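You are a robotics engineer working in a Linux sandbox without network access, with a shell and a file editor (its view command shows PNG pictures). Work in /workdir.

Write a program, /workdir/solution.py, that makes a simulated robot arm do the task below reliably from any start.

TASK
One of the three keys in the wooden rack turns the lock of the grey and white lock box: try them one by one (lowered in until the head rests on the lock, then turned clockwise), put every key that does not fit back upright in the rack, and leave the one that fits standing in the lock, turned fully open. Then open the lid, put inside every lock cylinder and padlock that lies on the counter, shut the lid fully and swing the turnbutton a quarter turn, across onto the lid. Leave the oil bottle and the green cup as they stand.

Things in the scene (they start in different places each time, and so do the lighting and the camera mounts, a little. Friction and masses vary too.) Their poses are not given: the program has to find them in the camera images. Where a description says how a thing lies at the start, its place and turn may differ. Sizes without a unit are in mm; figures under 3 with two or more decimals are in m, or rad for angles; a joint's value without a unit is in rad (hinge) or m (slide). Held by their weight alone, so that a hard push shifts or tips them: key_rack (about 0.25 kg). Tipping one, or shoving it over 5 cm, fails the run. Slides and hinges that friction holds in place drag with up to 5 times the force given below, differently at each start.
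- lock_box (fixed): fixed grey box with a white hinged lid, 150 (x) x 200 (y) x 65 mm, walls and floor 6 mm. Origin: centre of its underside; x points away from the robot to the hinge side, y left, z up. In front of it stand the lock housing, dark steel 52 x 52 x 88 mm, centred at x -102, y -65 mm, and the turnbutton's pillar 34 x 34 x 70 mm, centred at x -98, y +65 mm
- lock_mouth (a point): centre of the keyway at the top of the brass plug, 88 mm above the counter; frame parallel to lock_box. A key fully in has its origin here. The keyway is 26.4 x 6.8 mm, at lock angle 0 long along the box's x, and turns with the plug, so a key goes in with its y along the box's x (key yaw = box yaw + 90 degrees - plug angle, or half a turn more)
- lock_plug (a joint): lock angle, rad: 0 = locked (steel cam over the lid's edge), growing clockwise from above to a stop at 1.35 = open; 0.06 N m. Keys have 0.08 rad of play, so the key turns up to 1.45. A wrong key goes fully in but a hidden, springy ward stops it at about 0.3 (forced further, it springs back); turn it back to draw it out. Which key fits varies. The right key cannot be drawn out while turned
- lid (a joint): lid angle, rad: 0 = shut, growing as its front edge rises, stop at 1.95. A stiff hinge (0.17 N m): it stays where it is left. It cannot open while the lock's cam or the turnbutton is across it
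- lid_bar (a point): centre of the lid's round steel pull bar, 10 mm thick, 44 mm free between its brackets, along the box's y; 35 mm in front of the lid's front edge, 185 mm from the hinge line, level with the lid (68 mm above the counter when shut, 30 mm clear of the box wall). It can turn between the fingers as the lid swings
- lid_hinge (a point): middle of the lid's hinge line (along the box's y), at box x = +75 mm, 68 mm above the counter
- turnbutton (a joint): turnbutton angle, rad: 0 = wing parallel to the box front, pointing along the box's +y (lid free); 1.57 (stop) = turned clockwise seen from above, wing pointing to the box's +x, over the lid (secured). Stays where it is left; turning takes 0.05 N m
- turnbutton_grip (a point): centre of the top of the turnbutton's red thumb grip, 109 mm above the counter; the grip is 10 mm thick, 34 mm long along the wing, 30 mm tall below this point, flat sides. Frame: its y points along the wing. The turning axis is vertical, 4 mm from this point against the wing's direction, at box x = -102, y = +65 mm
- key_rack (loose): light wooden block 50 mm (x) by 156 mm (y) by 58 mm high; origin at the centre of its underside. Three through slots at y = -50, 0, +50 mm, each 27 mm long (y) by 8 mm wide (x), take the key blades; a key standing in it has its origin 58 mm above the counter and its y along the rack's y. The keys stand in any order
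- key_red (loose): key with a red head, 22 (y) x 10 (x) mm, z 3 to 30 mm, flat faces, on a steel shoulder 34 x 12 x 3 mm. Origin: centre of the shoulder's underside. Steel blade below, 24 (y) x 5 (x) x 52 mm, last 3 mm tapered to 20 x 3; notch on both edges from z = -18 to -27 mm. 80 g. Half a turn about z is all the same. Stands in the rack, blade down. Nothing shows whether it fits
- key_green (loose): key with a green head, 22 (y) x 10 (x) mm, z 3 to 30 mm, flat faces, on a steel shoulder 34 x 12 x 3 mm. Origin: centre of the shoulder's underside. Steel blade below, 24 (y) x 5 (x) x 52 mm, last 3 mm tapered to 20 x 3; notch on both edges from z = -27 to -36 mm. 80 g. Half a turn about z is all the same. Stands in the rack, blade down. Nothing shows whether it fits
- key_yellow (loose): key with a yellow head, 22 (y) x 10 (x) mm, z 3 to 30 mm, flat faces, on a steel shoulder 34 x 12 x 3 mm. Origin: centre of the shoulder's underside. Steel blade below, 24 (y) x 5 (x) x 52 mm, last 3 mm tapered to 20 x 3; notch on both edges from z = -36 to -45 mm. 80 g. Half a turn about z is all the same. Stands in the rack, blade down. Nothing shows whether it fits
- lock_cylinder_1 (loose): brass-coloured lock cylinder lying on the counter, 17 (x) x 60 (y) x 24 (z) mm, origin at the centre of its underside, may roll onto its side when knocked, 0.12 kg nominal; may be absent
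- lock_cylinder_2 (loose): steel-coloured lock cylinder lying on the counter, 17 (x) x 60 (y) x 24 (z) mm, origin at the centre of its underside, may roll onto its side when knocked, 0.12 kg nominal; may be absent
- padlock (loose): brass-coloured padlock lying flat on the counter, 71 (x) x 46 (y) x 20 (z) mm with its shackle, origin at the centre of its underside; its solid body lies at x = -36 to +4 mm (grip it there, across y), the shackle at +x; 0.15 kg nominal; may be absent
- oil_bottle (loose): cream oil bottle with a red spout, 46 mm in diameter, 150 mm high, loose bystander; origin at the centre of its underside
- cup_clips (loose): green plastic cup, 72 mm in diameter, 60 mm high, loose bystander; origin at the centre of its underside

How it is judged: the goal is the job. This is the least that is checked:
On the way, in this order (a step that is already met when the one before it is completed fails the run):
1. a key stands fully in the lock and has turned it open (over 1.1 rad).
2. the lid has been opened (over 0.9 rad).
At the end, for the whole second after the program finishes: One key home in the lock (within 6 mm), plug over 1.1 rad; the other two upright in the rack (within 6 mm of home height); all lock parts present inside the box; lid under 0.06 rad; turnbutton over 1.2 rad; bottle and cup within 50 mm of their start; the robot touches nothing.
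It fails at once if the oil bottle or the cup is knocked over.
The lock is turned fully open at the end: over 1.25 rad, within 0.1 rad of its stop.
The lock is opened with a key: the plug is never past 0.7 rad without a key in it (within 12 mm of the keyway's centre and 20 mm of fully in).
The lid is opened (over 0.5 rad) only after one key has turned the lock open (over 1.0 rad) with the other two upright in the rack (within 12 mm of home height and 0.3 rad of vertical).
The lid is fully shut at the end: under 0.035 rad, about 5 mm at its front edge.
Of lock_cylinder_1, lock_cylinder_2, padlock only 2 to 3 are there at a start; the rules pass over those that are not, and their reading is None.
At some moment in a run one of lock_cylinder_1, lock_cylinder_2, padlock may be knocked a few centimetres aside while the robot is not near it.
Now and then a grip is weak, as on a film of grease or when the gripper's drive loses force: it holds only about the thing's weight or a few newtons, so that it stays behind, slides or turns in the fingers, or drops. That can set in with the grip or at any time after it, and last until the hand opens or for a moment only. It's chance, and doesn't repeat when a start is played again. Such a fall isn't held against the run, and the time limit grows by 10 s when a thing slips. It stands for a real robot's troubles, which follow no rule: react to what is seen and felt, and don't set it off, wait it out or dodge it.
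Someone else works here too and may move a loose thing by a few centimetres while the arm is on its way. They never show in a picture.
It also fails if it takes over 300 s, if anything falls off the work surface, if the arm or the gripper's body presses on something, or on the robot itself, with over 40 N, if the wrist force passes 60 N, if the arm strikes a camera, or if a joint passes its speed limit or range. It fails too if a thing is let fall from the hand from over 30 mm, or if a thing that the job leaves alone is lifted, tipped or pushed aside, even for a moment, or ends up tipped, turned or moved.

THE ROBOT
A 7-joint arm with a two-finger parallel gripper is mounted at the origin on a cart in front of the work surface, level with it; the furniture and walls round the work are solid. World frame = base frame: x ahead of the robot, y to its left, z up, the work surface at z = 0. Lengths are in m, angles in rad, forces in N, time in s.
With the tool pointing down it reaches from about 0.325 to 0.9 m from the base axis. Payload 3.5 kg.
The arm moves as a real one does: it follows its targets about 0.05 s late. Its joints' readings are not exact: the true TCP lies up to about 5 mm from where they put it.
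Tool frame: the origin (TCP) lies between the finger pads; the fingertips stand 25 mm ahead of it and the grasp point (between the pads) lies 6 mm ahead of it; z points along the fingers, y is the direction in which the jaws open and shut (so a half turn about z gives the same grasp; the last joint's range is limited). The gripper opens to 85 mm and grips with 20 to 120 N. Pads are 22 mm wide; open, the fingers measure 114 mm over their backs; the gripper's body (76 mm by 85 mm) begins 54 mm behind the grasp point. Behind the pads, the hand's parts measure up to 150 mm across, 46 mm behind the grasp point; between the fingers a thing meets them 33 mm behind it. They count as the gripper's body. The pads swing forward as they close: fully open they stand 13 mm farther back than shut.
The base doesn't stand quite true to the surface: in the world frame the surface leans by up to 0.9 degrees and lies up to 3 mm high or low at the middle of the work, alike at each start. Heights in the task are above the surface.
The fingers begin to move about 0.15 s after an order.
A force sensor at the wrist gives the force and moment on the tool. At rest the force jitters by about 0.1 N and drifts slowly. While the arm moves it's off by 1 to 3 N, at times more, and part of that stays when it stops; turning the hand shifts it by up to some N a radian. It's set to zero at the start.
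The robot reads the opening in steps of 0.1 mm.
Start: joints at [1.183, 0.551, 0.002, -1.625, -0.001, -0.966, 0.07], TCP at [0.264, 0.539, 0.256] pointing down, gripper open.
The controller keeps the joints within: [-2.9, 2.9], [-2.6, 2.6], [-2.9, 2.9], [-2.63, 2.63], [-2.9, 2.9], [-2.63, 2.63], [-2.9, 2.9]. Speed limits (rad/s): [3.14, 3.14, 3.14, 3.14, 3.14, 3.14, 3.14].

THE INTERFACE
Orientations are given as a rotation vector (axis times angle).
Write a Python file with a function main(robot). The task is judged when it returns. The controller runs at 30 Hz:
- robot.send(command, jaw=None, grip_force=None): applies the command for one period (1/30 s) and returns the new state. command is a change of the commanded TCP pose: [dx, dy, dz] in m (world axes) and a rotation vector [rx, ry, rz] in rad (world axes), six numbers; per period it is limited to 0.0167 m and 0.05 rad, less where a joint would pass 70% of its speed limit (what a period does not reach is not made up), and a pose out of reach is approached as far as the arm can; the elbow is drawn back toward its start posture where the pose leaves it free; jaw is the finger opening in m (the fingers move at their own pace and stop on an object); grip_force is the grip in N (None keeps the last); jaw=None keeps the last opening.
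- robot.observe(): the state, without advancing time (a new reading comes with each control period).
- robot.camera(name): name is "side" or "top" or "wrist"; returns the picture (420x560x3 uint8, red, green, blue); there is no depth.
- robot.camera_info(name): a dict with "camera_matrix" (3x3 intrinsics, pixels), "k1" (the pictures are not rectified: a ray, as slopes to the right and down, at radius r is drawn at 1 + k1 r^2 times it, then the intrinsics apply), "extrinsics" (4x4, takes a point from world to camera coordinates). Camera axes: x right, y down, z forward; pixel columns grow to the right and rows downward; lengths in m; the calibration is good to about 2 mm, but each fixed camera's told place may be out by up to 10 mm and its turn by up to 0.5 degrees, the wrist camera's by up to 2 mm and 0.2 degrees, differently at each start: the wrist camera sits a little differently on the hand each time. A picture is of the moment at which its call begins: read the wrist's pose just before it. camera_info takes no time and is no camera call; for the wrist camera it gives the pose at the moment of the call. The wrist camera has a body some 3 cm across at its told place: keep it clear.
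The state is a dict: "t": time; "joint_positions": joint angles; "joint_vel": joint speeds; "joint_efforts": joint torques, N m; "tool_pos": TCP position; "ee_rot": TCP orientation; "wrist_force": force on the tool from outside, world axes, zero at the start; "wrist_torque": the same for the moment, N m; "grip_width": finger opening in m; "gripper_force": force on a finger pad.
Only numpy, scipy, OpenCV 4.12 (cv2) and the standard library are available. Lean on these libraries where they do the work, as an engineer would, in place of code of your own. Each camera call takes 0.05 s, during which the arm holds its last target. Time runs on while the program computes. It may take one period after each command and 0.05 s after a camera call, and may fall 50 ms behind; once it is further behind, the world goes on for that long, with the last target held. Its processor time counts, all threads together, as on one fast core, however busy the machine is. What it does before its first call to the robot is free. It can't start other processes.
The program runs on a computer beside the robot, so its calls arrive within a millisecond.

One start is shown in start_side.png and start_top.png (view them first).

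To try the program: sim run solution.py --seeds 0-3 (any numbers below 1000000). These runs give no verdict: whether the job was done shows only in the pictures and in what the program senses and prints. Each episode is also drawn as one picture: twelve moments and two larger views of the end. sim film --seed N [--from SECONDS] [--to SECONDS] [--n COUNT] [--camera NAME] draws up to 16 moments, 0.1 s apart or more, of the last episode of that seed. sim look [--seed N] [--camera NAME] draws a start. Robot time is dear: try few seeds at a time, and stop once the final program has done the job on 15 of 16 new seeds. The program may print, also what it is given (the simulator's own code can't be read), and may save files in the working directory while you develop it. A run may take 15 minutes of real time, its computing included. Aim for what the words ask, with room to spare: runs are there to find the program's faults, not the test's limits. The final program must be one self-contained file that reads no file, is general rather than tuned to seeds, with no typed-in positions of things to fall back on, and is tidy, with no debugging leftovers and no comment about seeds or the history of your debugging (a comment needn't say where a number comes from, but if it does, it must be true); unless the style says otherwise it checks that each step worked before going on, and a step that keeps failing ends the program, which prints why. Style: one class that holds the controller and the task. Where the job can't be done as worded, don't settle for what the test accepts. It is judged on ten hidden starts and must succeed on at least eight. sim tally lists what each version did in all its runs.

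```bash
cd /workdir; ls -la; sim --help; nproc; python3 -c "import scipy,cv2,numpy;print(scipy.__version__,cv2.__version__,numpy.__version__)"
```

View /workdir/start_side.png

View /workdir/start_top.png

```text
total 604
drwxr-xr-x  3 agent agent   4096 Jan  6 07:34 .
drwxr-xr-x 23 root  root    4096 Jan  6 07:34 ..
drwxr-xr-x  2 agent agent   4096 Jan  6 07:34 pics
-rw-r--r--  1 agent agent 272244 Jan  1  1970 start_side.png
-rw-r--r--  1 agent agent 328120 Jan  1  1970 start_top.png
usage: sim [-h] {run,look,film,tally} ...

positional arguments:
  {run,look,film,tally}

options:
  -h, --help            show this help message and exit
4
1.16.1 4.12.0 2.3.5
```

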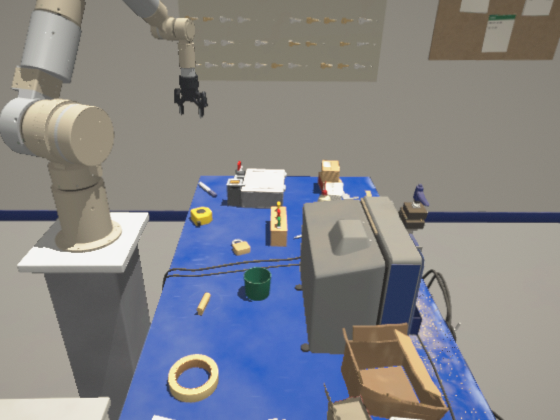

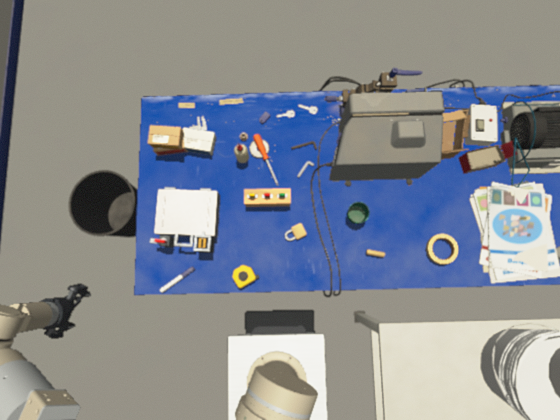

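```bash
cd /workdir; for c in run look film tally; do sim $c --help; done; ls pics; for s in 0 1 2 3 4 5; do sim look --seed $s; done; ls pics
```

```text
usage: sim run [-h] [--seeds SEEDS] [--film] program

positional arguments:
  program

options:
  -h, --help     show this help message and exit
  --seeds SEEDS
  --film
usage: sim look [-h] [--seed SEED] [--camera CAMERA]

options:
  -h, --help       show this help message and exit
  --seed SEED
  --camera CAMERA
usage: sim film [-h] [--seed SEED] [--from START] [--to STOP] [--n N]
                [--camera CAMERA]

options:
  -h, --help       show this help message and exit
  --seed SEED
  --from START
  --to STOP
  --n N
  --camera CAMERA
usage: sim tally [-h] [program]

positional arguments:
  program

options:
  -h, --help  show this help message and exit
picture: /workdir/pics/look_1.png
picture: /workdir/pics/look_2.png
picture: /workdir/pics/look_3.png
picture: /workdir/pics/look_4.png
picture: /workdir/pics/look_5.png
picture: /workdir/pics/look_6.png
look_1.png
look_2.png
look_3.png
look_4.png
look_5.png
look_6.png
```

View /workdir/pics/look_1.png

```bash
cd /workdir; python3 -c "
import cv2
for i in range(1,7): print(cv2.imread(f'pics/look_{i}.png').shape)"
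```

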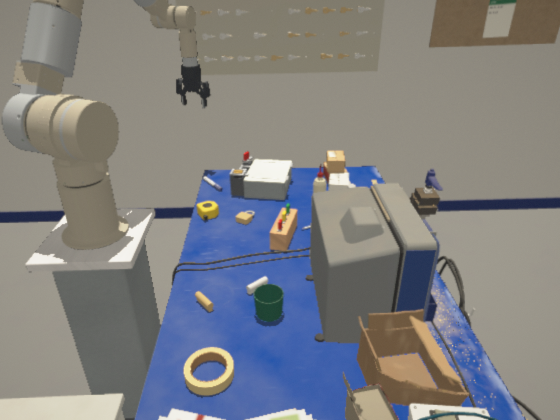

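```text
(420, 560, 3)
(420, 560, 3)
(420, 560, 3)
(420, 560, 3)
(420, 560, 3)
(420, 560, 3)
```

```bash
cd /workdir; rm pics/*; for s in 0 1 2 3 4 5 6 7 8 9 10 11; do sim look --seed $s --camera top; done; ls pics; python3 -c "
import cv2,glob,numpy as np,re
fs=sorted(glob.glob('pics/look_*.png'),key=lambda f:int(re.findall(r'\d+',f)[0]))
ims=[cv2.resize(cv2.imread(f)[80:310,120:460],None,fx=1.7,fy=1.7,interpolation=cv2.INTER_CUBIC) for f in fs]
cv2.imwrite('m.png',np.vstack([np.hstack(ims[i:i+3]) for i in range(0,12,3)]))"
```

View /workdir/m.png

```text
picture: /workdir/pics/look_7.png
picture: /workdir/pics/look_8.png
picture: /workdir/pics/look_9.png
picture: /workdir/pics/look_10.png
picture: /workdir/pics/look_11.png
picture: /workdir/pics/look_12.png
picture: /workdir/pics/look_13.png
picture: /workdir/pics/look_14.png
picture: /workdir/pics/look_15.png
picture: /workdir/pics/look_16.png
picture: /workdir/pics/look_17.png
picture: /workdir/pics/look_18.png
look_10.png
look_11.png
look_12.png
look_13.png
look_14.png
look_15.png
look_16.png
look_17.png
look_18.png
look_7.png
look_8.png
look_9.png
```

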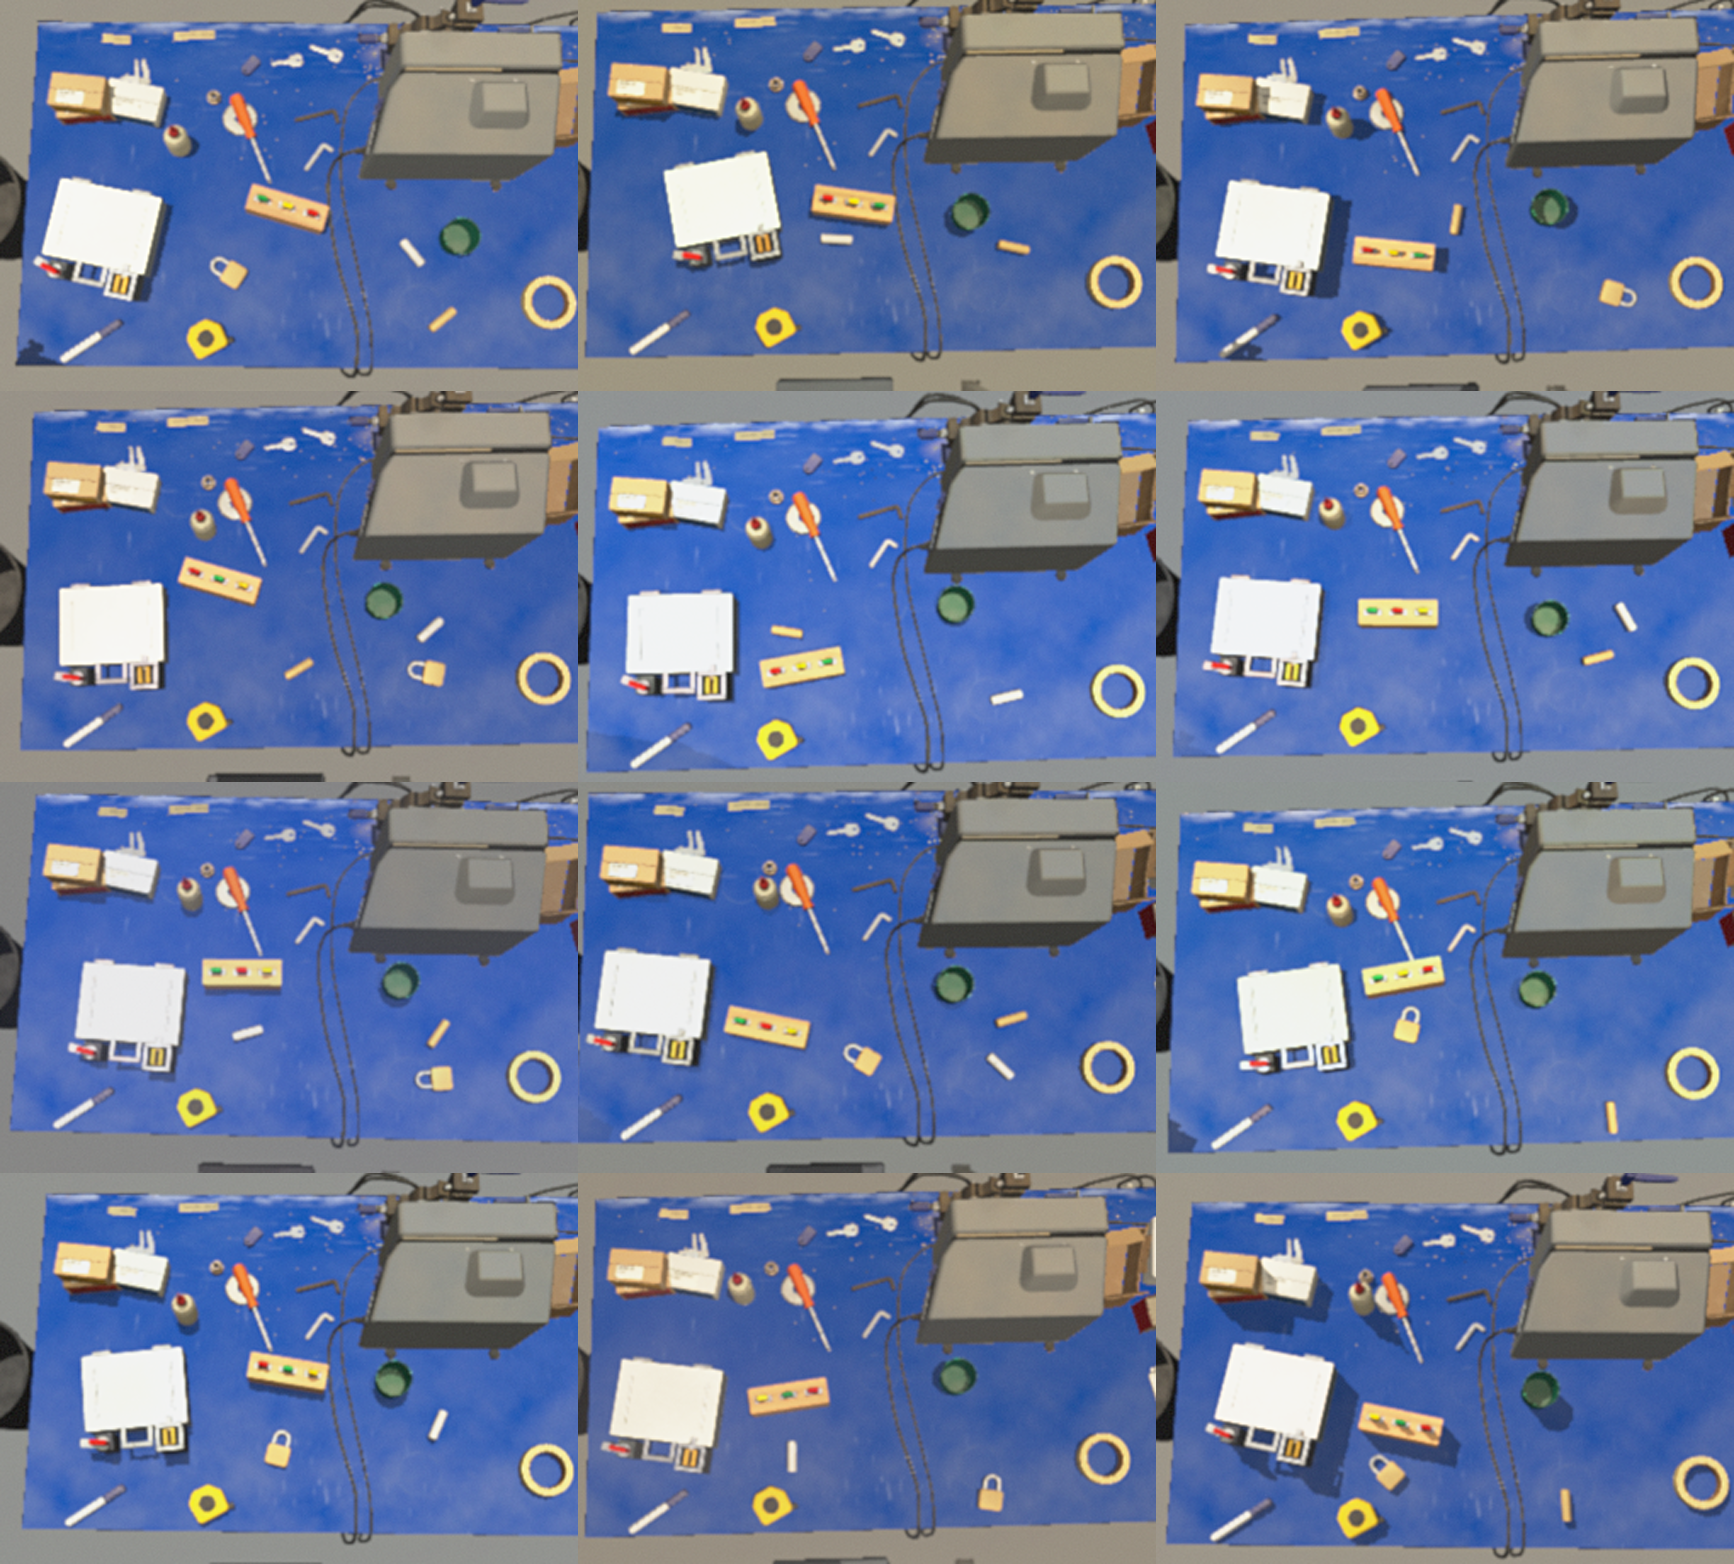

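```bash
cd /workdir; mkdir -p d; cat > e1.py <<'E'
import numpy as np, cv2, pickle
from scipy.spatial.transform import Rotation as R
np.set_printoptions(precision=4,suppress=True)
def main(robot):
    s=robot.observe(); print(s)
    for n in ('side','top','wrist'):
        i=robot.camera_info(n); print(n,i); print(np.linalg.inv(i['extrinsics']))
    T=np.eye(4);T[:3,:3]=R.from_rotvec(s['ee_rot']).as_matrix();T[:3,3]=s['tool_pos']
    print(T); print('cam in tool',np.linalg.inv(T)@np.linalg.inv(robot.camera_info('wrist')['extrinsics']))
    cv2.imwrite('d/w0.png',robot.camera('wrist')[...,::-1])
    pickle.dump((robot.camera('top'),robot.camera_info('top')),open('d/top0.pkl','wb'))
E
sim run e1.py --seeds 0
```

View /workdir/d/w0.png

```text
seed 0: ran (1.4 s)
  peaks (forces smoothed over 0.04 s; joint_speed as a share of its limit): {'wrist_N': 0.18, 'joint_speed': 0.0}
  printed:
    {'t': 0.0, 'joint_positions': array([ 1.1827,  0.5514,  0.0032, -1.6246,  0.    , -0.9656,  0.0703]), 'joint_vel': array([-0.0059, -0.0015, -0.0046, -0.0001,  0.0006,  0.0056,  0.001 ]), 'joint_efforts': array([  0.7617, -69.2806,  -5.3565,  19.0447,  -1.1804,  -0.0048,
             0.0223]), 'tool_pos': array([0.2633, 0.5392, 0.2561]), 'ee_rot': array([-2.6644, -1.6619,  0.0015]), 'wrist_force': array([0., 0., 0.]), 'wrist_torque': array([-0.0015, -0.001 , -0.0023]), 'gripper_force': 0.0, 'grip_width': 0.085371}
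    side {'camera_matrix': array([[430.0765,   0.    , 271.9059],
           [  0.    , 430.0765, 209.2887],
           [  0.    ,   0.    ,   1.    ]]), 'k1': 0.03381291662797202, 'extrinsics': array([[ 0.9996, -0.0244, -0.0121, -0.5598],
           [-0.0225, -0.4913, -0.8707,  0.074 ],
           [ 0.0154,  0.8707, -0.4916,  1.3833],
           [ 0.    ,  0.    ,  0.    ,  1.    ]])}
    [[ 0.9996 -0.0225  0.0154  0.54  ]
     [-0.0244 -0.4913  0.8707 -1.1817]
     [-0.0121 -0.8707 -0.4916  0.7378]
     [ 0.      0.      0.      1.    ]]
    top {'camera_matrix': array([[406.9348,   0.    , 278.9397],
           [  0.    , 406.9348, 206.1827],
           [  0.    ,   0.    ,   1.    ]]), 'k1': -0.015141912279065868, 'extrinsics': array([[-0.0003, -0.9999,  0.0109, -0.0205],
           [-0.9852, -0.0016, -0.1717,  0.5903],
           [ 0.1717, -0.0108, -0.9851,  1.3079],
           [ 0.    ,  0.    ,  0.    ,  1.    ]])}
    [[-0.0003 -0.9852  0.1717  0.357 ]
     [-0.9999 -0.0016 -0.0108 -0.0055]
     [ 0.0109 -0.1717 -0.9851  1.39  ]
     [ 0.      0.      0.      1.    ]]
    wrist {'camera_matrix': array([[364.577 ,   0.    , 276.4838],
           [  0.    , 364.577 , 211.1887],
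           [  0.    ,   0.    ,   1.    ]]), 'k1': -0.00880942125700451, 'extrinsics': array([[ 0.8978, -0.4404, -0.0018,  0.0003],
           [-0.4214, -0.8601,  0.2875,  0.5371],
           [-0.1281, -0.2574, -0.9578,  0.5512],
           [ 0.    ,  0.    ,  0.    ,  1.    ]])}
    [[ 0.8978 -0.4214 -0.1281  0.2966]
     [-0.4404 -0.8601 -0.2574  0.604 ]
     [-0.0018  0.2875 -0.9578  0.3736]
     [ 0.      0.      0.      1.    ]]
    [[ 0.4398  0.8981 -0.0016  0.2633]
     [ 0.8981 -0.4398  0.0007  0.5392]
     [-0.0001 -0.0017 -1.      0.2561]
     [ 0.      0.      0.      1.    ]]
    cam in tool [[-0.0006 -0.9578 -0.2874  0.0728]
     [ 1.     -0.0006 -0.0003  0.0013]
     [ 0.0001 -0.2874  0.9578 -0.1175]
     [ 0.      0.      0.      1.    ]]
1 run
```

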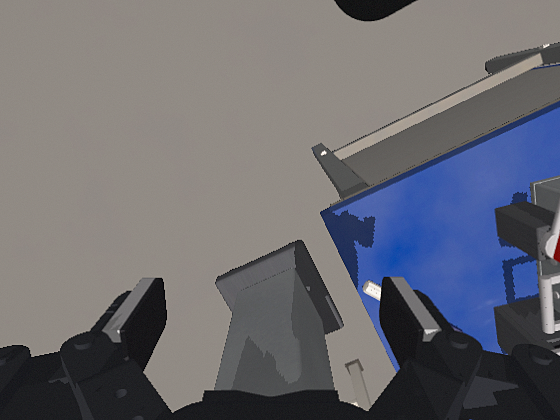

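```bash
cd /workdir; cat > o.py <<'E'
import numpy as np,cv2,pickle
im,i=pickle.load(open('d/top0.pkl','rb'))
def proj(P,i):
    c=P@i['extrinsics'][:3,:3].T+i['extrinsics'][:3,3]; s=c[...,:2]/c[...,2:]; s=s*(1+i['k1']*(s**2).sum(-1,keepdims=True)); K=i['camera_matrix']
    return s*[K[0,0],K[1,1]]+K[:2,2]
X,Y=np.meshgrid(np.arange(1.0,0.25,-.001),np.arange(.55,-.75,-.001),indexing='ij')
uv=proj(np.dstack([X,Y,0*X]),i).astype('f4')
o=cv2.remap(im,uv[...,0],uv[...,1],cv2.INTER_CUBIC)[...,::-1].copy()
for x in np.arange(.3,1,.1):
    r=int((1-x)*1000);cv2.line(o,(0,r),(1300,r),(0,0,0),1);cv2.putText(o,'%.1f'%x,(0,r),0,.5,(0,255,255))
for y in np.arange(-.7,.55,.1):
    c=int((.55-y)*1000);cv2.line(o,(c,0),(c,750),(0,0,0),1);cv2.putText(o,'%.1f'%y,(c,15),0,.5,(0,255,255))
cv2.imwrite('m.png',o)
E
python3 o.py
```

View /workdir/m.png

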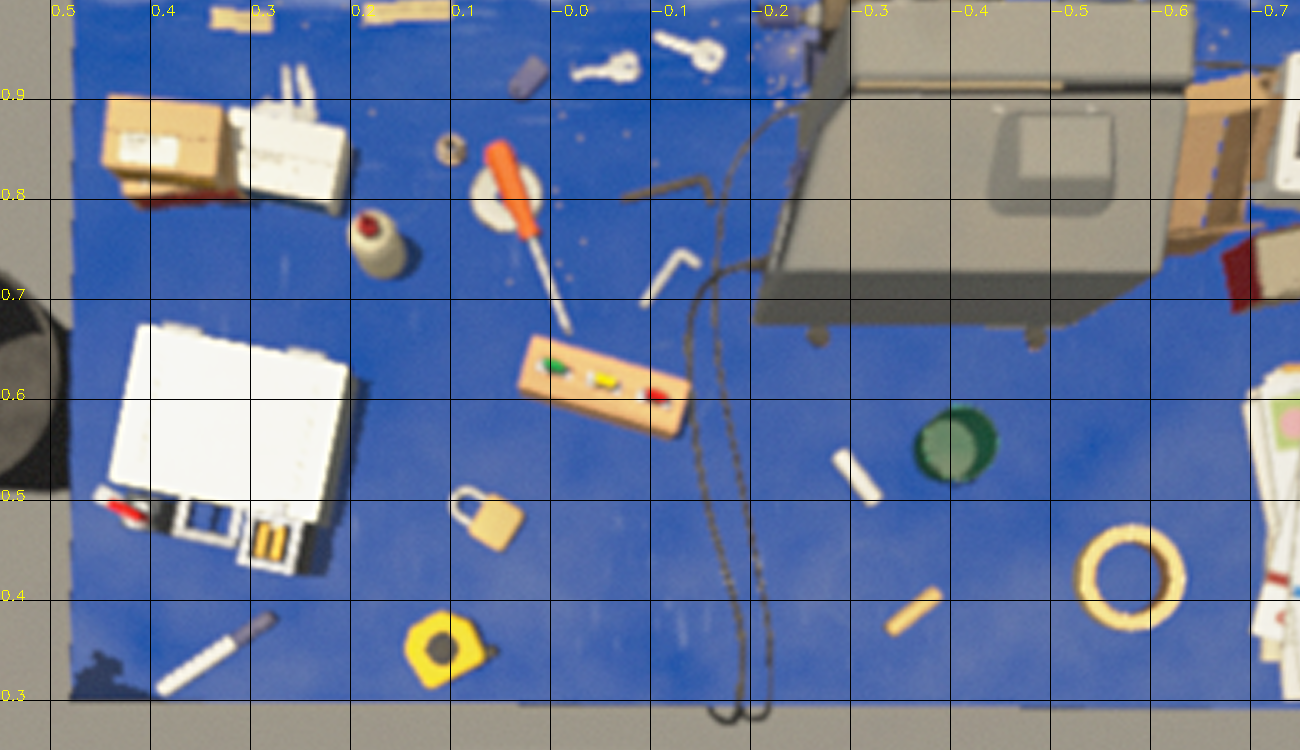

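```bash
cd /workdir; cat > lib.py <<'E'
import numpy as np, cv2, pickle
from scipy.spatial.transform import Rotation as R
np.set_printoptions(precision=4,suppress=True,linewidth=200)
def down(yaw): return R.from_euler('z',yaw)*R.from_euler('x',np.pi)
class A:
    def __init__(s,r):
        s.r=r; s.s=r.observe(); s.p=np.array(s.s['tool_pos']); s.R=R.from_rotvec(s.s['ee_rot']); s.log=[]; s.shots=[]
    def step(s,p=None,Rr=None,**k):
        p=s.p if p is None else np.array(p); Rr=s.R if Rr is None else Rr
        s.s=s.r.send(np.r_[p-s.p,(Rr*s.R.inv()).as_rotvec()],**k); s.p=p; s.R=Rr; s.log.append(dict(s.s,cp=p,cr=Rr.as_rotvec()))
    def move(s,p,yaw,v=.25,w=.9):
        p0=s.p.copy();R0=s.R; rv=(down(yaw)*R0.inv()).as_rotvec(); p=np.array(p)
        n=int(30*1.5*max(np.linalg.norm(p-p0)/v,np.linalg.norm(rv)/w,.3))
        for i in range(1,n+1):
            u=i/n;u=u*u*(3-2*u); s.step(p0+u*(p-p0),R.from_rotvec(rv*u)*R0)
        s.wait(8)
    def wait(s,n,**k):
        for i in range(n): s.step(**k)
    def shot(s,name):
        i=s.r.camera_info('wrist'); im=s.r.camera('wrist'); s.shots.append((name,im,i,s.s)); cv2.imwrite(f'd/{name}.png',im[...,::-1])
        T=np.eye(4);T[:3,:3]=R.from_rotvec(s.s['ee_rot']).as_matrix();T[:3,3]=s.s['tool_pos']
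        print(name,round(s.s['t'],1),'err',(s.s['tool_pos']-s.p)*1e3,'F',s.s['wrist_force'],s.s['wrist_torque'],'q',s.s['joint_positions'],(np.linalg.inv(T)@np.linalg.inv(i['extrinsics']))[:3,3])
    def save(s,f): pickle.dump((s.log,s.shots),open(f,'wb'))
E
cat > e2.py <<'E'
exec(open('/workdir/lib.py').read())
def main(robot):
    a=A(robot)
    a.move([.47,.29,.26],-.2); a.shot('b1')
    a.move([.45,.26,.17],-.2); a.shot('b2')
    a.move([.45,.26,.17],1.37); a.shot('b3')
    a.move([.45,.26,.17],2.94); a.shot('b4')
    a.move([.45,.26,.2],1.37)
    a.move([.6,-.05,.2],1.27); a.shot('r1')
    a.move([.6,-.05,.14],1.27); a.shot('r2')
    a.move([.48,.06,.14],0.9); a.shot('p1')
    a.move([.52,-.3,.18],0); a.shot('c1')
    a.move([.39,-.36,.14],0); a.shot('c2')
    a.wait(30,jaw=0.01); a.shot('c3')
    a.save('d/e2.pkl')
E
sim run e2.py --seeds 0; python3 -c "
import cv2,numpy as np
ims=[cv2.imread(f'd/{n}.png') for n in 'b1 b2 b3 b4 r1 r2 p1 c1 c3'.split()]
cv2.imwrite('m.png',np.vstack([np.hstack(ims[i:i+3]) for i in range(0,9,3)]))"
```

View /workdir/m.png

```text
seed 0: ran (22.47 s)
  peaks (forces smoothed over 0.04 s; joint_speed as a share of its limit): {'wrist_N': 1.94, 'joint_speed': 0.26}
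  printed:
    b1 2.4 err [ 0.5448 -0.0696  0.3135] F [ 3.1397 -3.6835 -0.2819] [-0.1207 -0.0927 -0.0481] q [ 0.7909  0.5489 -0.2458 -1.6741  0.1567 -0.9394  0.6873] [ 0.0728  0.0013 -0.1175]
    b2 3.3 err [1.8532 0.4163 1.3266] F [ 3.6814 -4.1028  0.0567] [-0.1134 -0.1139 -0.0498] q [ 0.7324  0.6101 -0.1895 -1.8531  0.1681 -0.6918  0.647 ] [ 0.0728  0.0013 -0.1175]
    b3 6.2 err [ 1.0896 -0.3297  0.2827] F [-1.2868  0.1295 -0.0952] [0.0154 0.041  0.0047] q [ 0.5089  0.5218  0.1293 -1.9719 -0.1081 -0.6519 -0.6626] [ 0.0728  0.0013 -0.1175]
    b4 9.2 err [ 0.7234 -0.5116  0.1878] F [-5.0807 -4.3701 -0.1155] [-0.1403  0.1881 -0.0191] q [ 0.4225  0.5002  0.2441 -2.0115 -0.1906 -0.6506 -2.1496] [ 0.0728  0.0013 -0.1175]
    r1 14.4 err [0.888  0.3645 0.1122] F [-1.0762  0.2197 -0.0453] [0.0118 0.0408 0.0051] q [ 0.0401  0.6452 -0.0844 -1.6408  0.0669 -0.8572 -1.3421] [ 0.0728  0.0013 -0.1175]
    r2 15.1 err [ 1.565  -0.4841  1.5475] F [-0.7655  0.2078  0.2735] [0.0125 0.0371 0.0092] q [ 0.0249  0.7179 -0.0627 -1.6869  0.0612 -0.7346 -1.3368] [ 0.0728  0.0013 -0.1175]
    p1 16.4 err [ 1.4915 -0.802   0.6057] F [ 0.1076 -0.4745  0.0785] [ 0.0072 -0.0053 -0.0053] q [ 0.3391  0.6194 -0.1873 -1.9658  0.199  -0.571  -0.8798] [ 0.0728  0.0013 -0.1175]
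    c1 18.9 err [1.0302 0.2547 0.2268] F [ 3.2509 -2.6763  0.0371] [-0.0883 -0.0955 -0.0376] q [-0.3283  0.7066 -0.2013 -1.619   0.1746 -0.8336 -0.6005] [ 0.0728  0.0013 -0.1175]
    c2 20.1 err [ 1.8709 -0.2383  0.5052] F [ 3.2721 -2.8741 -0.3186] [-0.0747 -0.0952 -0.0378] q [-0.5633  0.6606 -0.1508 -1.8542  0.1541 -0.6357 -0.8079] [ 0.0728  0.0013 -0.1175]
    c3 21.1 err [ 0.8398 -0.4807  0.2262] F [ 3.1285 -2.6828 -0.2525] [-0.0817 -0.1021 -0.0396] q [-0.5816  0.6523 -0.125  -1.865   0.1266 -0.6307 -0.7827] [ 0.0728  0.0013 -0.1175]
seed 0 drawn, picture: /workdir/pics/film_2_0.png
1 run
```

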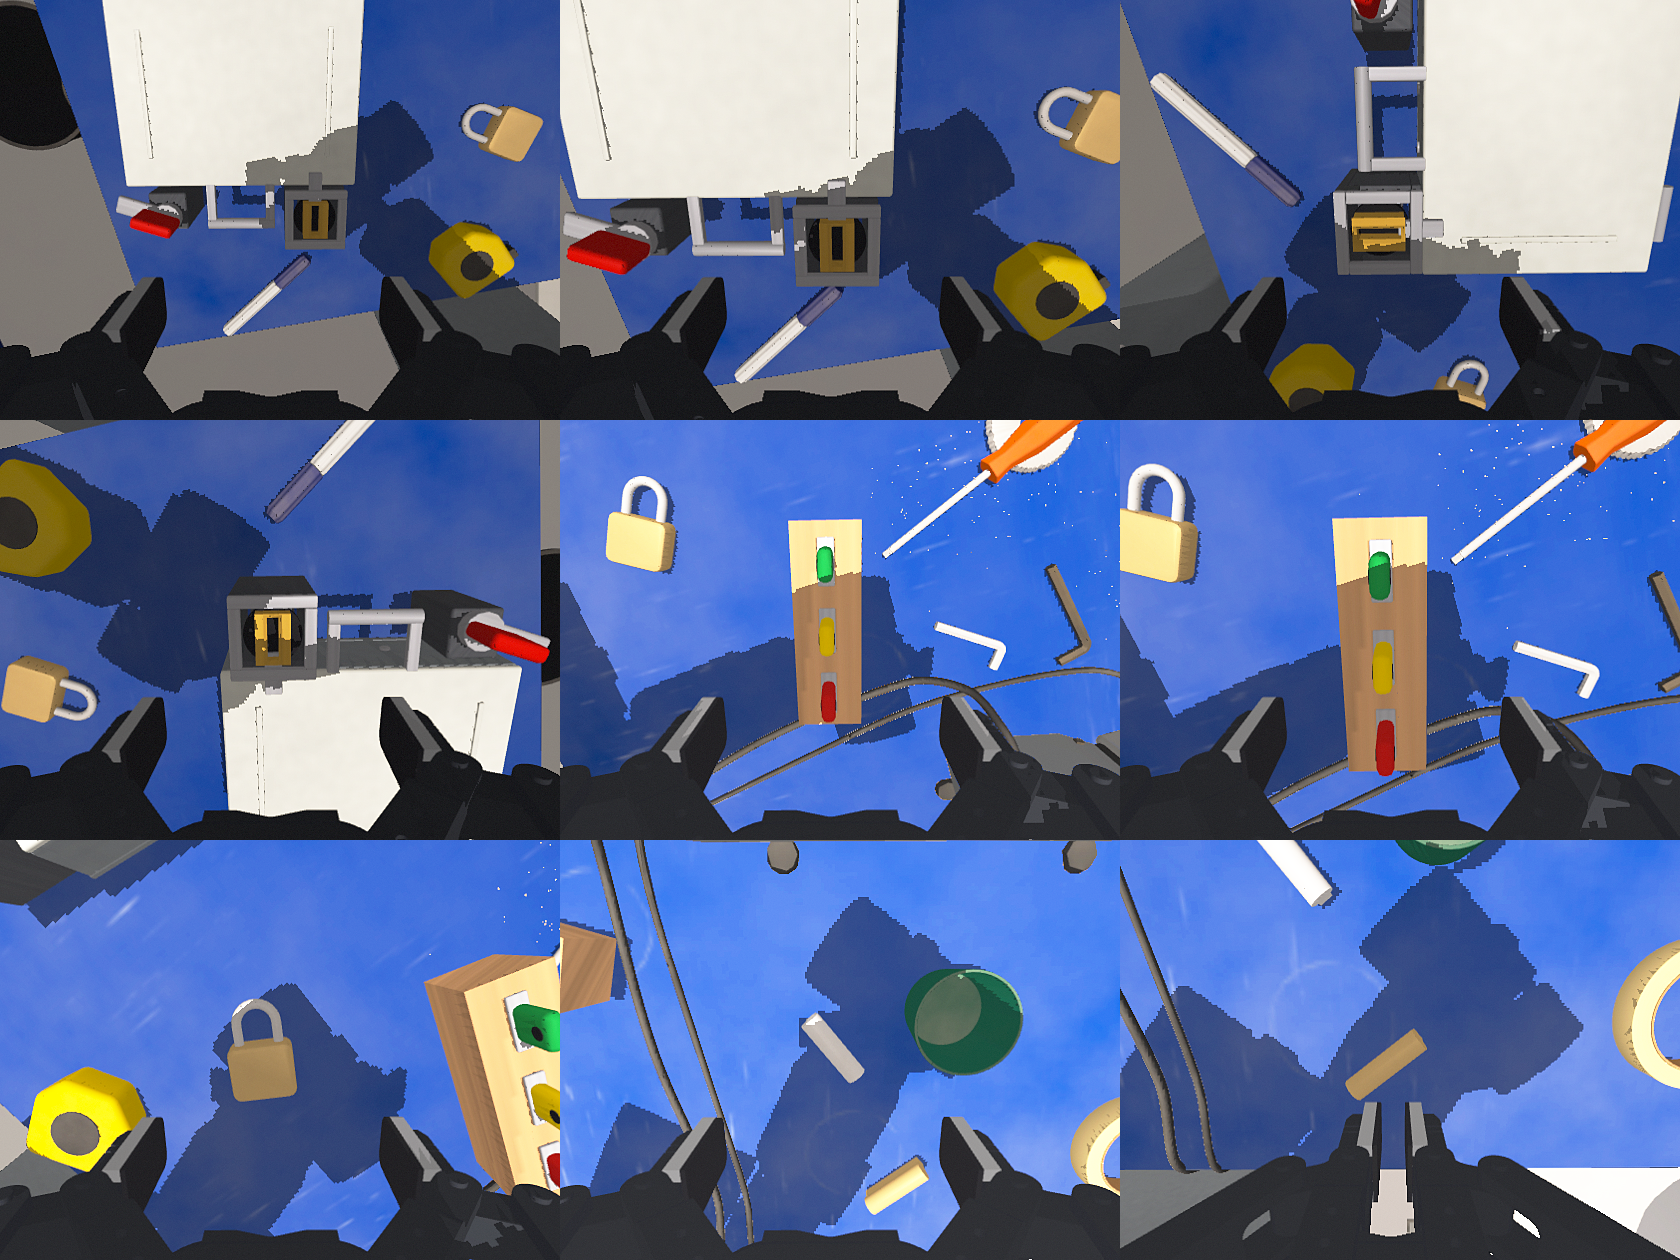

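```bash
cd /workdir; python3 -c "
import cv2,numpy as np
def c(n,x,y,w=140,h=140): return cv2.resize(cv2.imread(f'd/{n}.png')[y:y+h,x:x+w],None,fx=4,fy=4,interpolation=cv2.INTER_NEAREST)
cv2.imwrite('m.png',np.vstack([np.hstack([c('b2',205,165),c('b3',190,160),c('b4',205,140)]),np.hstack([c('r2',190,90),c('r2',190,220),c('b2',0,160)])]))
import pickle
np.set_printoptions(precision=3,suppress=True,linewidth=200)
L,S=pickle.load(open('d/e2.pkl','rb'))
for s in L[55:130:2]: print(round(s['t'],2),(s['tool_pos']-s['cp'])*1e3,s['wrist_force'],s['wrist_torque'])
for s in L[-32:]: print(s['grip_width'],(s['tool_pos']-s['cp'])*1e3)
"
```

View /workdir/m.png

```text
1.87 [-2.002  2.555  0.63 ] [ 4.1   -3.853  0.145] [-0.12  -0.113 -0.04 ]
1.93 [-1.459  2.071  0.442] [ 4.591 -3.526  0.317] [-0.131 -0.111 -0.048]
2.0 [-0.875  1.428  0.282] [ 3.563 -3.892  0.158] [-0.123 -0.11  -0.041]
2.07 [-0.14   0.301  0.291] [ 3.734 -4.508 -0.421] [-0.145 -0.119 -0.045]
2.13 [ 0.642 -0.823  0.306] [ 3.202 -4.11   0.404] [-0.159 -0.123 -0.052]
2.2 [ 1.28  -1.123 -0.078] [ 3.041 -4.082 -0.282] [-0.148 -0.115 -0.044]
2.27 [ 1.031 -0.268 -0.019] [ 3.132 -3.369  0.165] [-0.11  -0.093 -0.046]
2.33 [0.481 0.184 0.125] [ 3.189 -2.989 -0.109] [-0.102 -0.087 -0.047]
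2.4 [0.489 0.026 0.244] [ 3.139 -3.535 -0.305] [-0.121 -0.101 -0.046]
2.52 [0.855 0.055 1.319] [ 2.941 -3.976 -0.022] [-0.137 -0.079 -0.051]
2.58 [2.978 2.39  6.529] [ 3.516 -3.031  1.544] [-0.07  -0.13  -0.044]
2.65 [ 4.574  3.845 11.174] [ 4.132 -3.174  1.877] [-0.077 -0.125 -0.051]
2.72 [ 4.65   3.773 12.909] [ 4.181 -1.563 -0.858] [-0.109 -0.108 -0.046]
2.78 [ 4.094  3.564 12.913] [ 5.114 -3.465 -1.85 ] [-0.114 -0.1   -0.044]
2.85 [ 3.445  3.031 11.666] [ 3.826 -4.991  0.79 ] [-0.138 -0.093 -0.04 ]
2.92 [2.553 2.    9.162] [ 4.733 -3.972 -1.003] [-0.135 -0.097 -0.047]
2.98 [1.348 0.523 5.383] [ 3.16  -5.225 -0.589] [-0.139 -0.089 -0.049]
3.05 [-0.172 -1.422  0.315] [ 2.842 -4.979 -0.595] [-0.156 -0.091 -0.047]
3.12 [-0.777 -1.951 -2.047] [ 3.02  -4.32  -1.598] [-0.164 -0.062 -0.044]
3.18 [ 0.766 -0.465 -0.292] [ 3.484 -3.704 -0.071] [-0.096 -0.124 -0.046]
3.25 [ 1.306 -0.024  0.754] [ 3.23  -3.995  0.229] [-0.133 -0.089 -0.046]
3.32 [1.853 0.416 1.327] [ 3.681 -4.103  0.057] [-0.113 -0.114 -0.05 ]
3.43 [1.304 0.136 0.915] [ 2.997 -3.7    0.16 ] [-0.121 -0.085 -0.043]
3.5 [ 1.152 -0.068  0.536] [ 3.404 -3.381 -0.343] [-0.115 -0.095 -0.046]
3.57 [ 1.01  -0.21   0.325] [ 3.164 -4.183 -0.142] [-0.116 -0.092 -0.049]
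3.63 [ 0.937 -0.24   0.287] [ 2.662 -3.713 -0.989] [-0.114 -0.094 -0.044]
3.7 [ 0.941 -0.33   0.303] [ 3.137 -3.752  0.044] [-0.11  -0.097 -0.045]
3.77 [ 0.947 -0.402  0.326] [ 3.308 -3.601  0.087] [-0.112 -0.101 -0.046]
3.83 [ 0.944 -0.449  0.336] [ 3.637 -3.547  0.22 ] [-0.105 -0.096 -0.043]
3.9 [ 0.965 -0.478  0.359] [ 3.374 -3.566 -0.826] [-0.101 -0.1   -0.04 ]
3.97 [ 0.988 -0.5    0.387] [ 2.86  -2.99  -0.446] [-0.093 -0.094 -0.042]
4.03 [ 1.003 -0.527  0.41 ] [ 2.496 -2.42   0.496] [-0.085 -0.097 -0.044]
4.1 [ 1.018 -0.555  0.435] [ 3.294 -3.059 -0.031] [-0.085 -0.085 -0.037]
4.17 [ 1.036 -0.577  0.461] [ 2.795 -3.518  0.045] [-0.07  -0.089 -0.031]
4.23 [ 1.052 -0.601  0.486] [ 2.925 -3.01   0.297] [-0.074 -0.086 -0.034]
4.3 [ 1.069 -0.63   0.511] [ 3.01  -2.343  0.362] [-0.064 -0.09  -0.035]
4.37 [ 1.087 -0.654  0.534] [ 1.889 -1.549 -0.639] [-0.06  -0.071 -0.036]
4.43 [ 1.102 -0.677  0.558] [ 1.867 -1.461 -0.147] [-0.048 -0.078 -0.024]
0.085371 [ 1.864 -0.399  0.498]
0.085371 [ 1.871 -0.238  0.505]
0.085371 [ 1.692 -0.011  0.416]
0.085371 [ 1.583 -0.025  0.374]
0.085371 [ 1.514 -0.083  0.327]
0.085371 [ 1.415 -0.15   0.283]
0.083941 [ 1.303 -0.205  0.259]
0.079794 [ 1.231 -0.234  0.252]
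0.075504 [ 1.171 -0.255  0.244]
0.070928 [ 1.12  -0.287  0.243]
0.066209 [ 1.064 -0.332  0.247]
0.06149 [ 1.016 -0.376  0.252]
0.056628000000000005 [ 0.975 -0.413  0.253]
0.051623 [ 0.945 -0.434  0.252]
0.046475 [ 0.922 -0.451  0.25 ]
0.041327 [ 0.9   -0.462  0.245]
0.036179 [ 0.884 -0.469  0.24 ]
0.030888000000000002 [ 0.874 -0.475  0.237]
0.025597 [ 0.865 -0.479  0.236]
0.020163 [ 0.857 -0.483  0.234]
0.014872 [ 0.852 -0.484  0.232]
0.010725 [ 0.848 -0.486  0.23 ]
0.01001 [ 0.843 -0.487  0.229]
0.01001 [ 0.845 -0.484  0.228]
0.01001 [ 0.843 -0.488  0.23 ]
0.01001 [ 0.841 -0.486  0.228]
0.01001 [ 0.842 -0.487  0.23 ]
0.01001 [ 0.842 -0.484  0.229]
0.01001 [ 0.841 -0.482  0.226]
0.01001 [ 0.842 -0.48   0.225]
0.01001 [ 0.841 -0.48   0.226]
0.01001 [ 0.84  -0.481  0.226]
```

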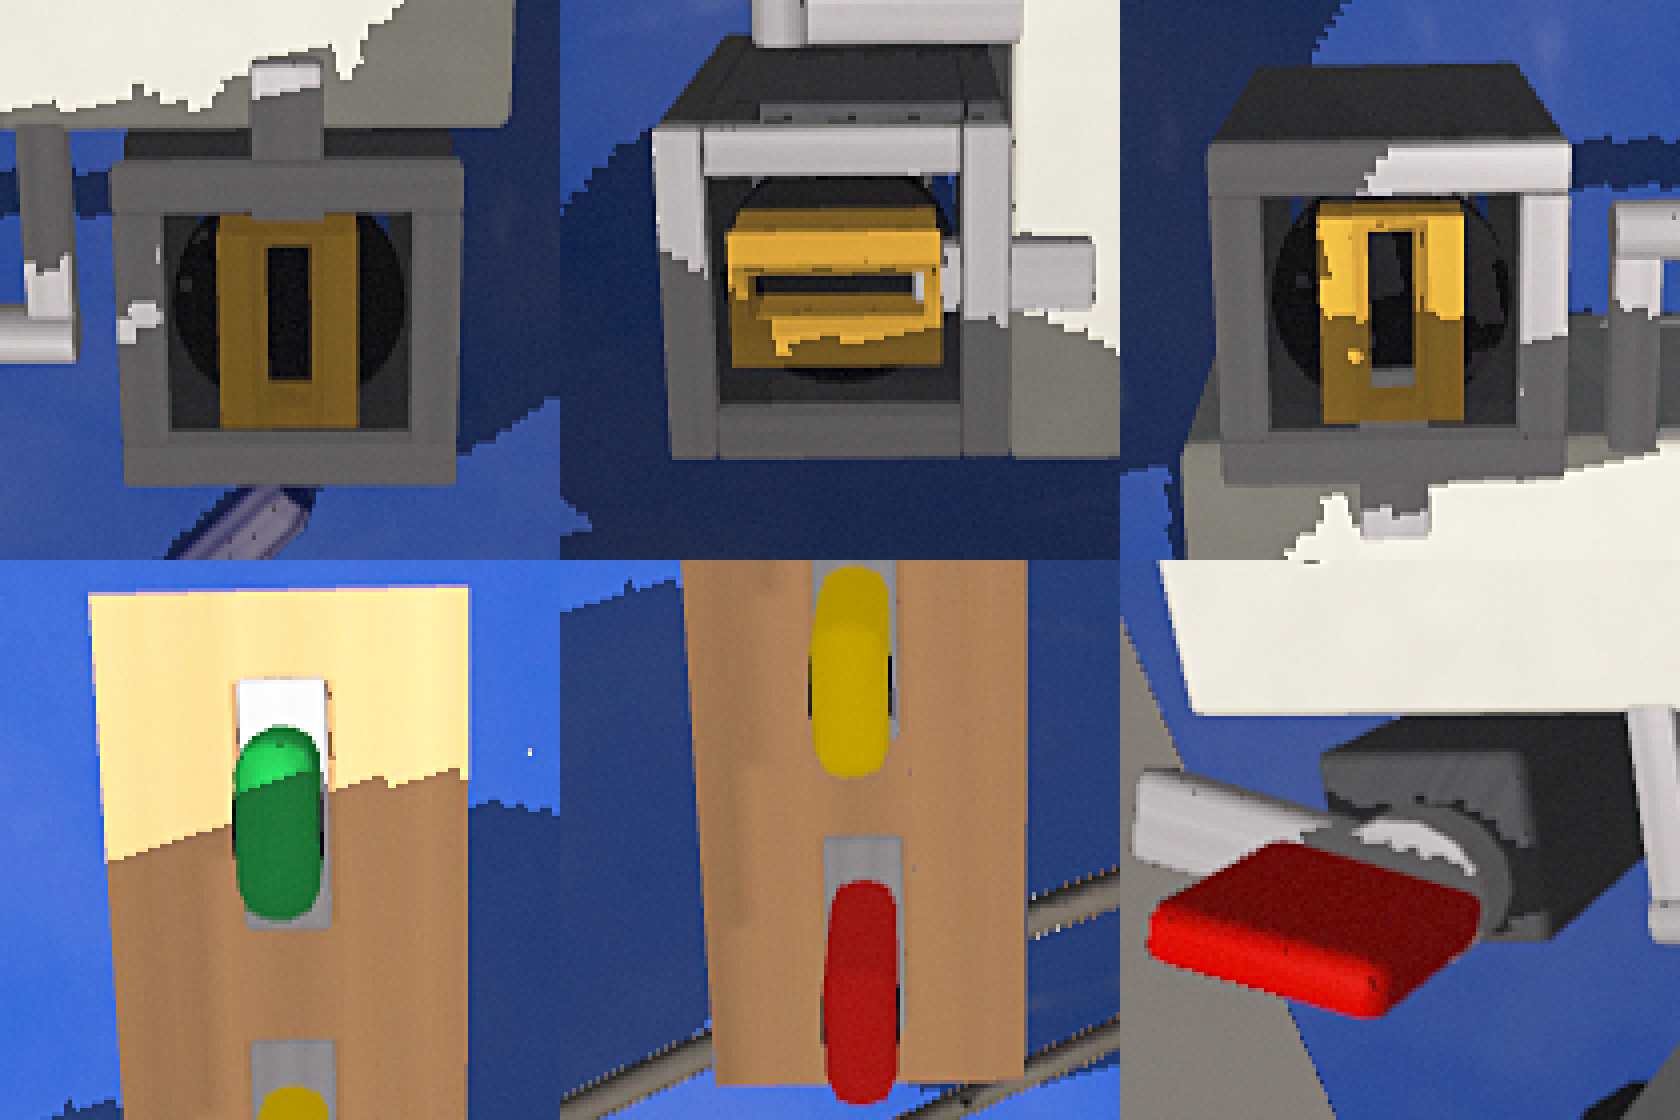

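```bash
cd /workdir; cat > e3.py <<'E'
import pickle,glob,time,os
def main(robot):
    d={n:(robot.camera(n),robot.camera_info(n)) for n in('top','side')}
    pickle.dump(d,open('d/top_%d.pkl'%abs(hash(d['top'][1]['extrinsics'].tobytes())%10**8),'wb'))
E
sim run e3.py --seeds 0-19 | tail -3; ls d/top_* | wc -l
```

```bash
cd /workdir; python3 -c "
import pickle,numpy as np
from scipy.optimize import least_squares
from scipy.spatial.transform import Rotation as R
L,S=pickle.load(open('d/e2.pkl','rb'))
L=L[::10]
def fk(q,p,sg):
    T=np.eye(3);x=np.array([0,0,p[0]])
    for i,(ax,l) in enumerate(zip('zyzyzyz',[0,p[1],0,p[2],0,p[3],0])):
        T=T@R.from_euler(ax,q[i]*sg[i]).as_matrix(); x=x+T@[0,0,l]
    return x
for sg in ([1,1,1,-1,1,1,1],[1,1,1,-1,1,-1,1]):
  r=least_squares(lambda p:np.concatenate([fk(s['joint_positions'],p,sg)-s['tool_pos'] for s in L]),[.3,.4,.4,.3]);print(r.x,np.abs(r.fun).max())
"
```

```text
seed 19: ran (1.4 s)
  peaks (forces smoothed over 0.04 s; joint_speed as a share of its limit): {'wrist_N': 0.18, 'joint_speed': 0.0}
20 run
20
```

```text
[0.13867042 0.4163844  0.40159275 0.04511372] 0.07453296757751277
[4.59265699 0.42449997 0.45351751 4.42719035] 0.08123854442978035
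```

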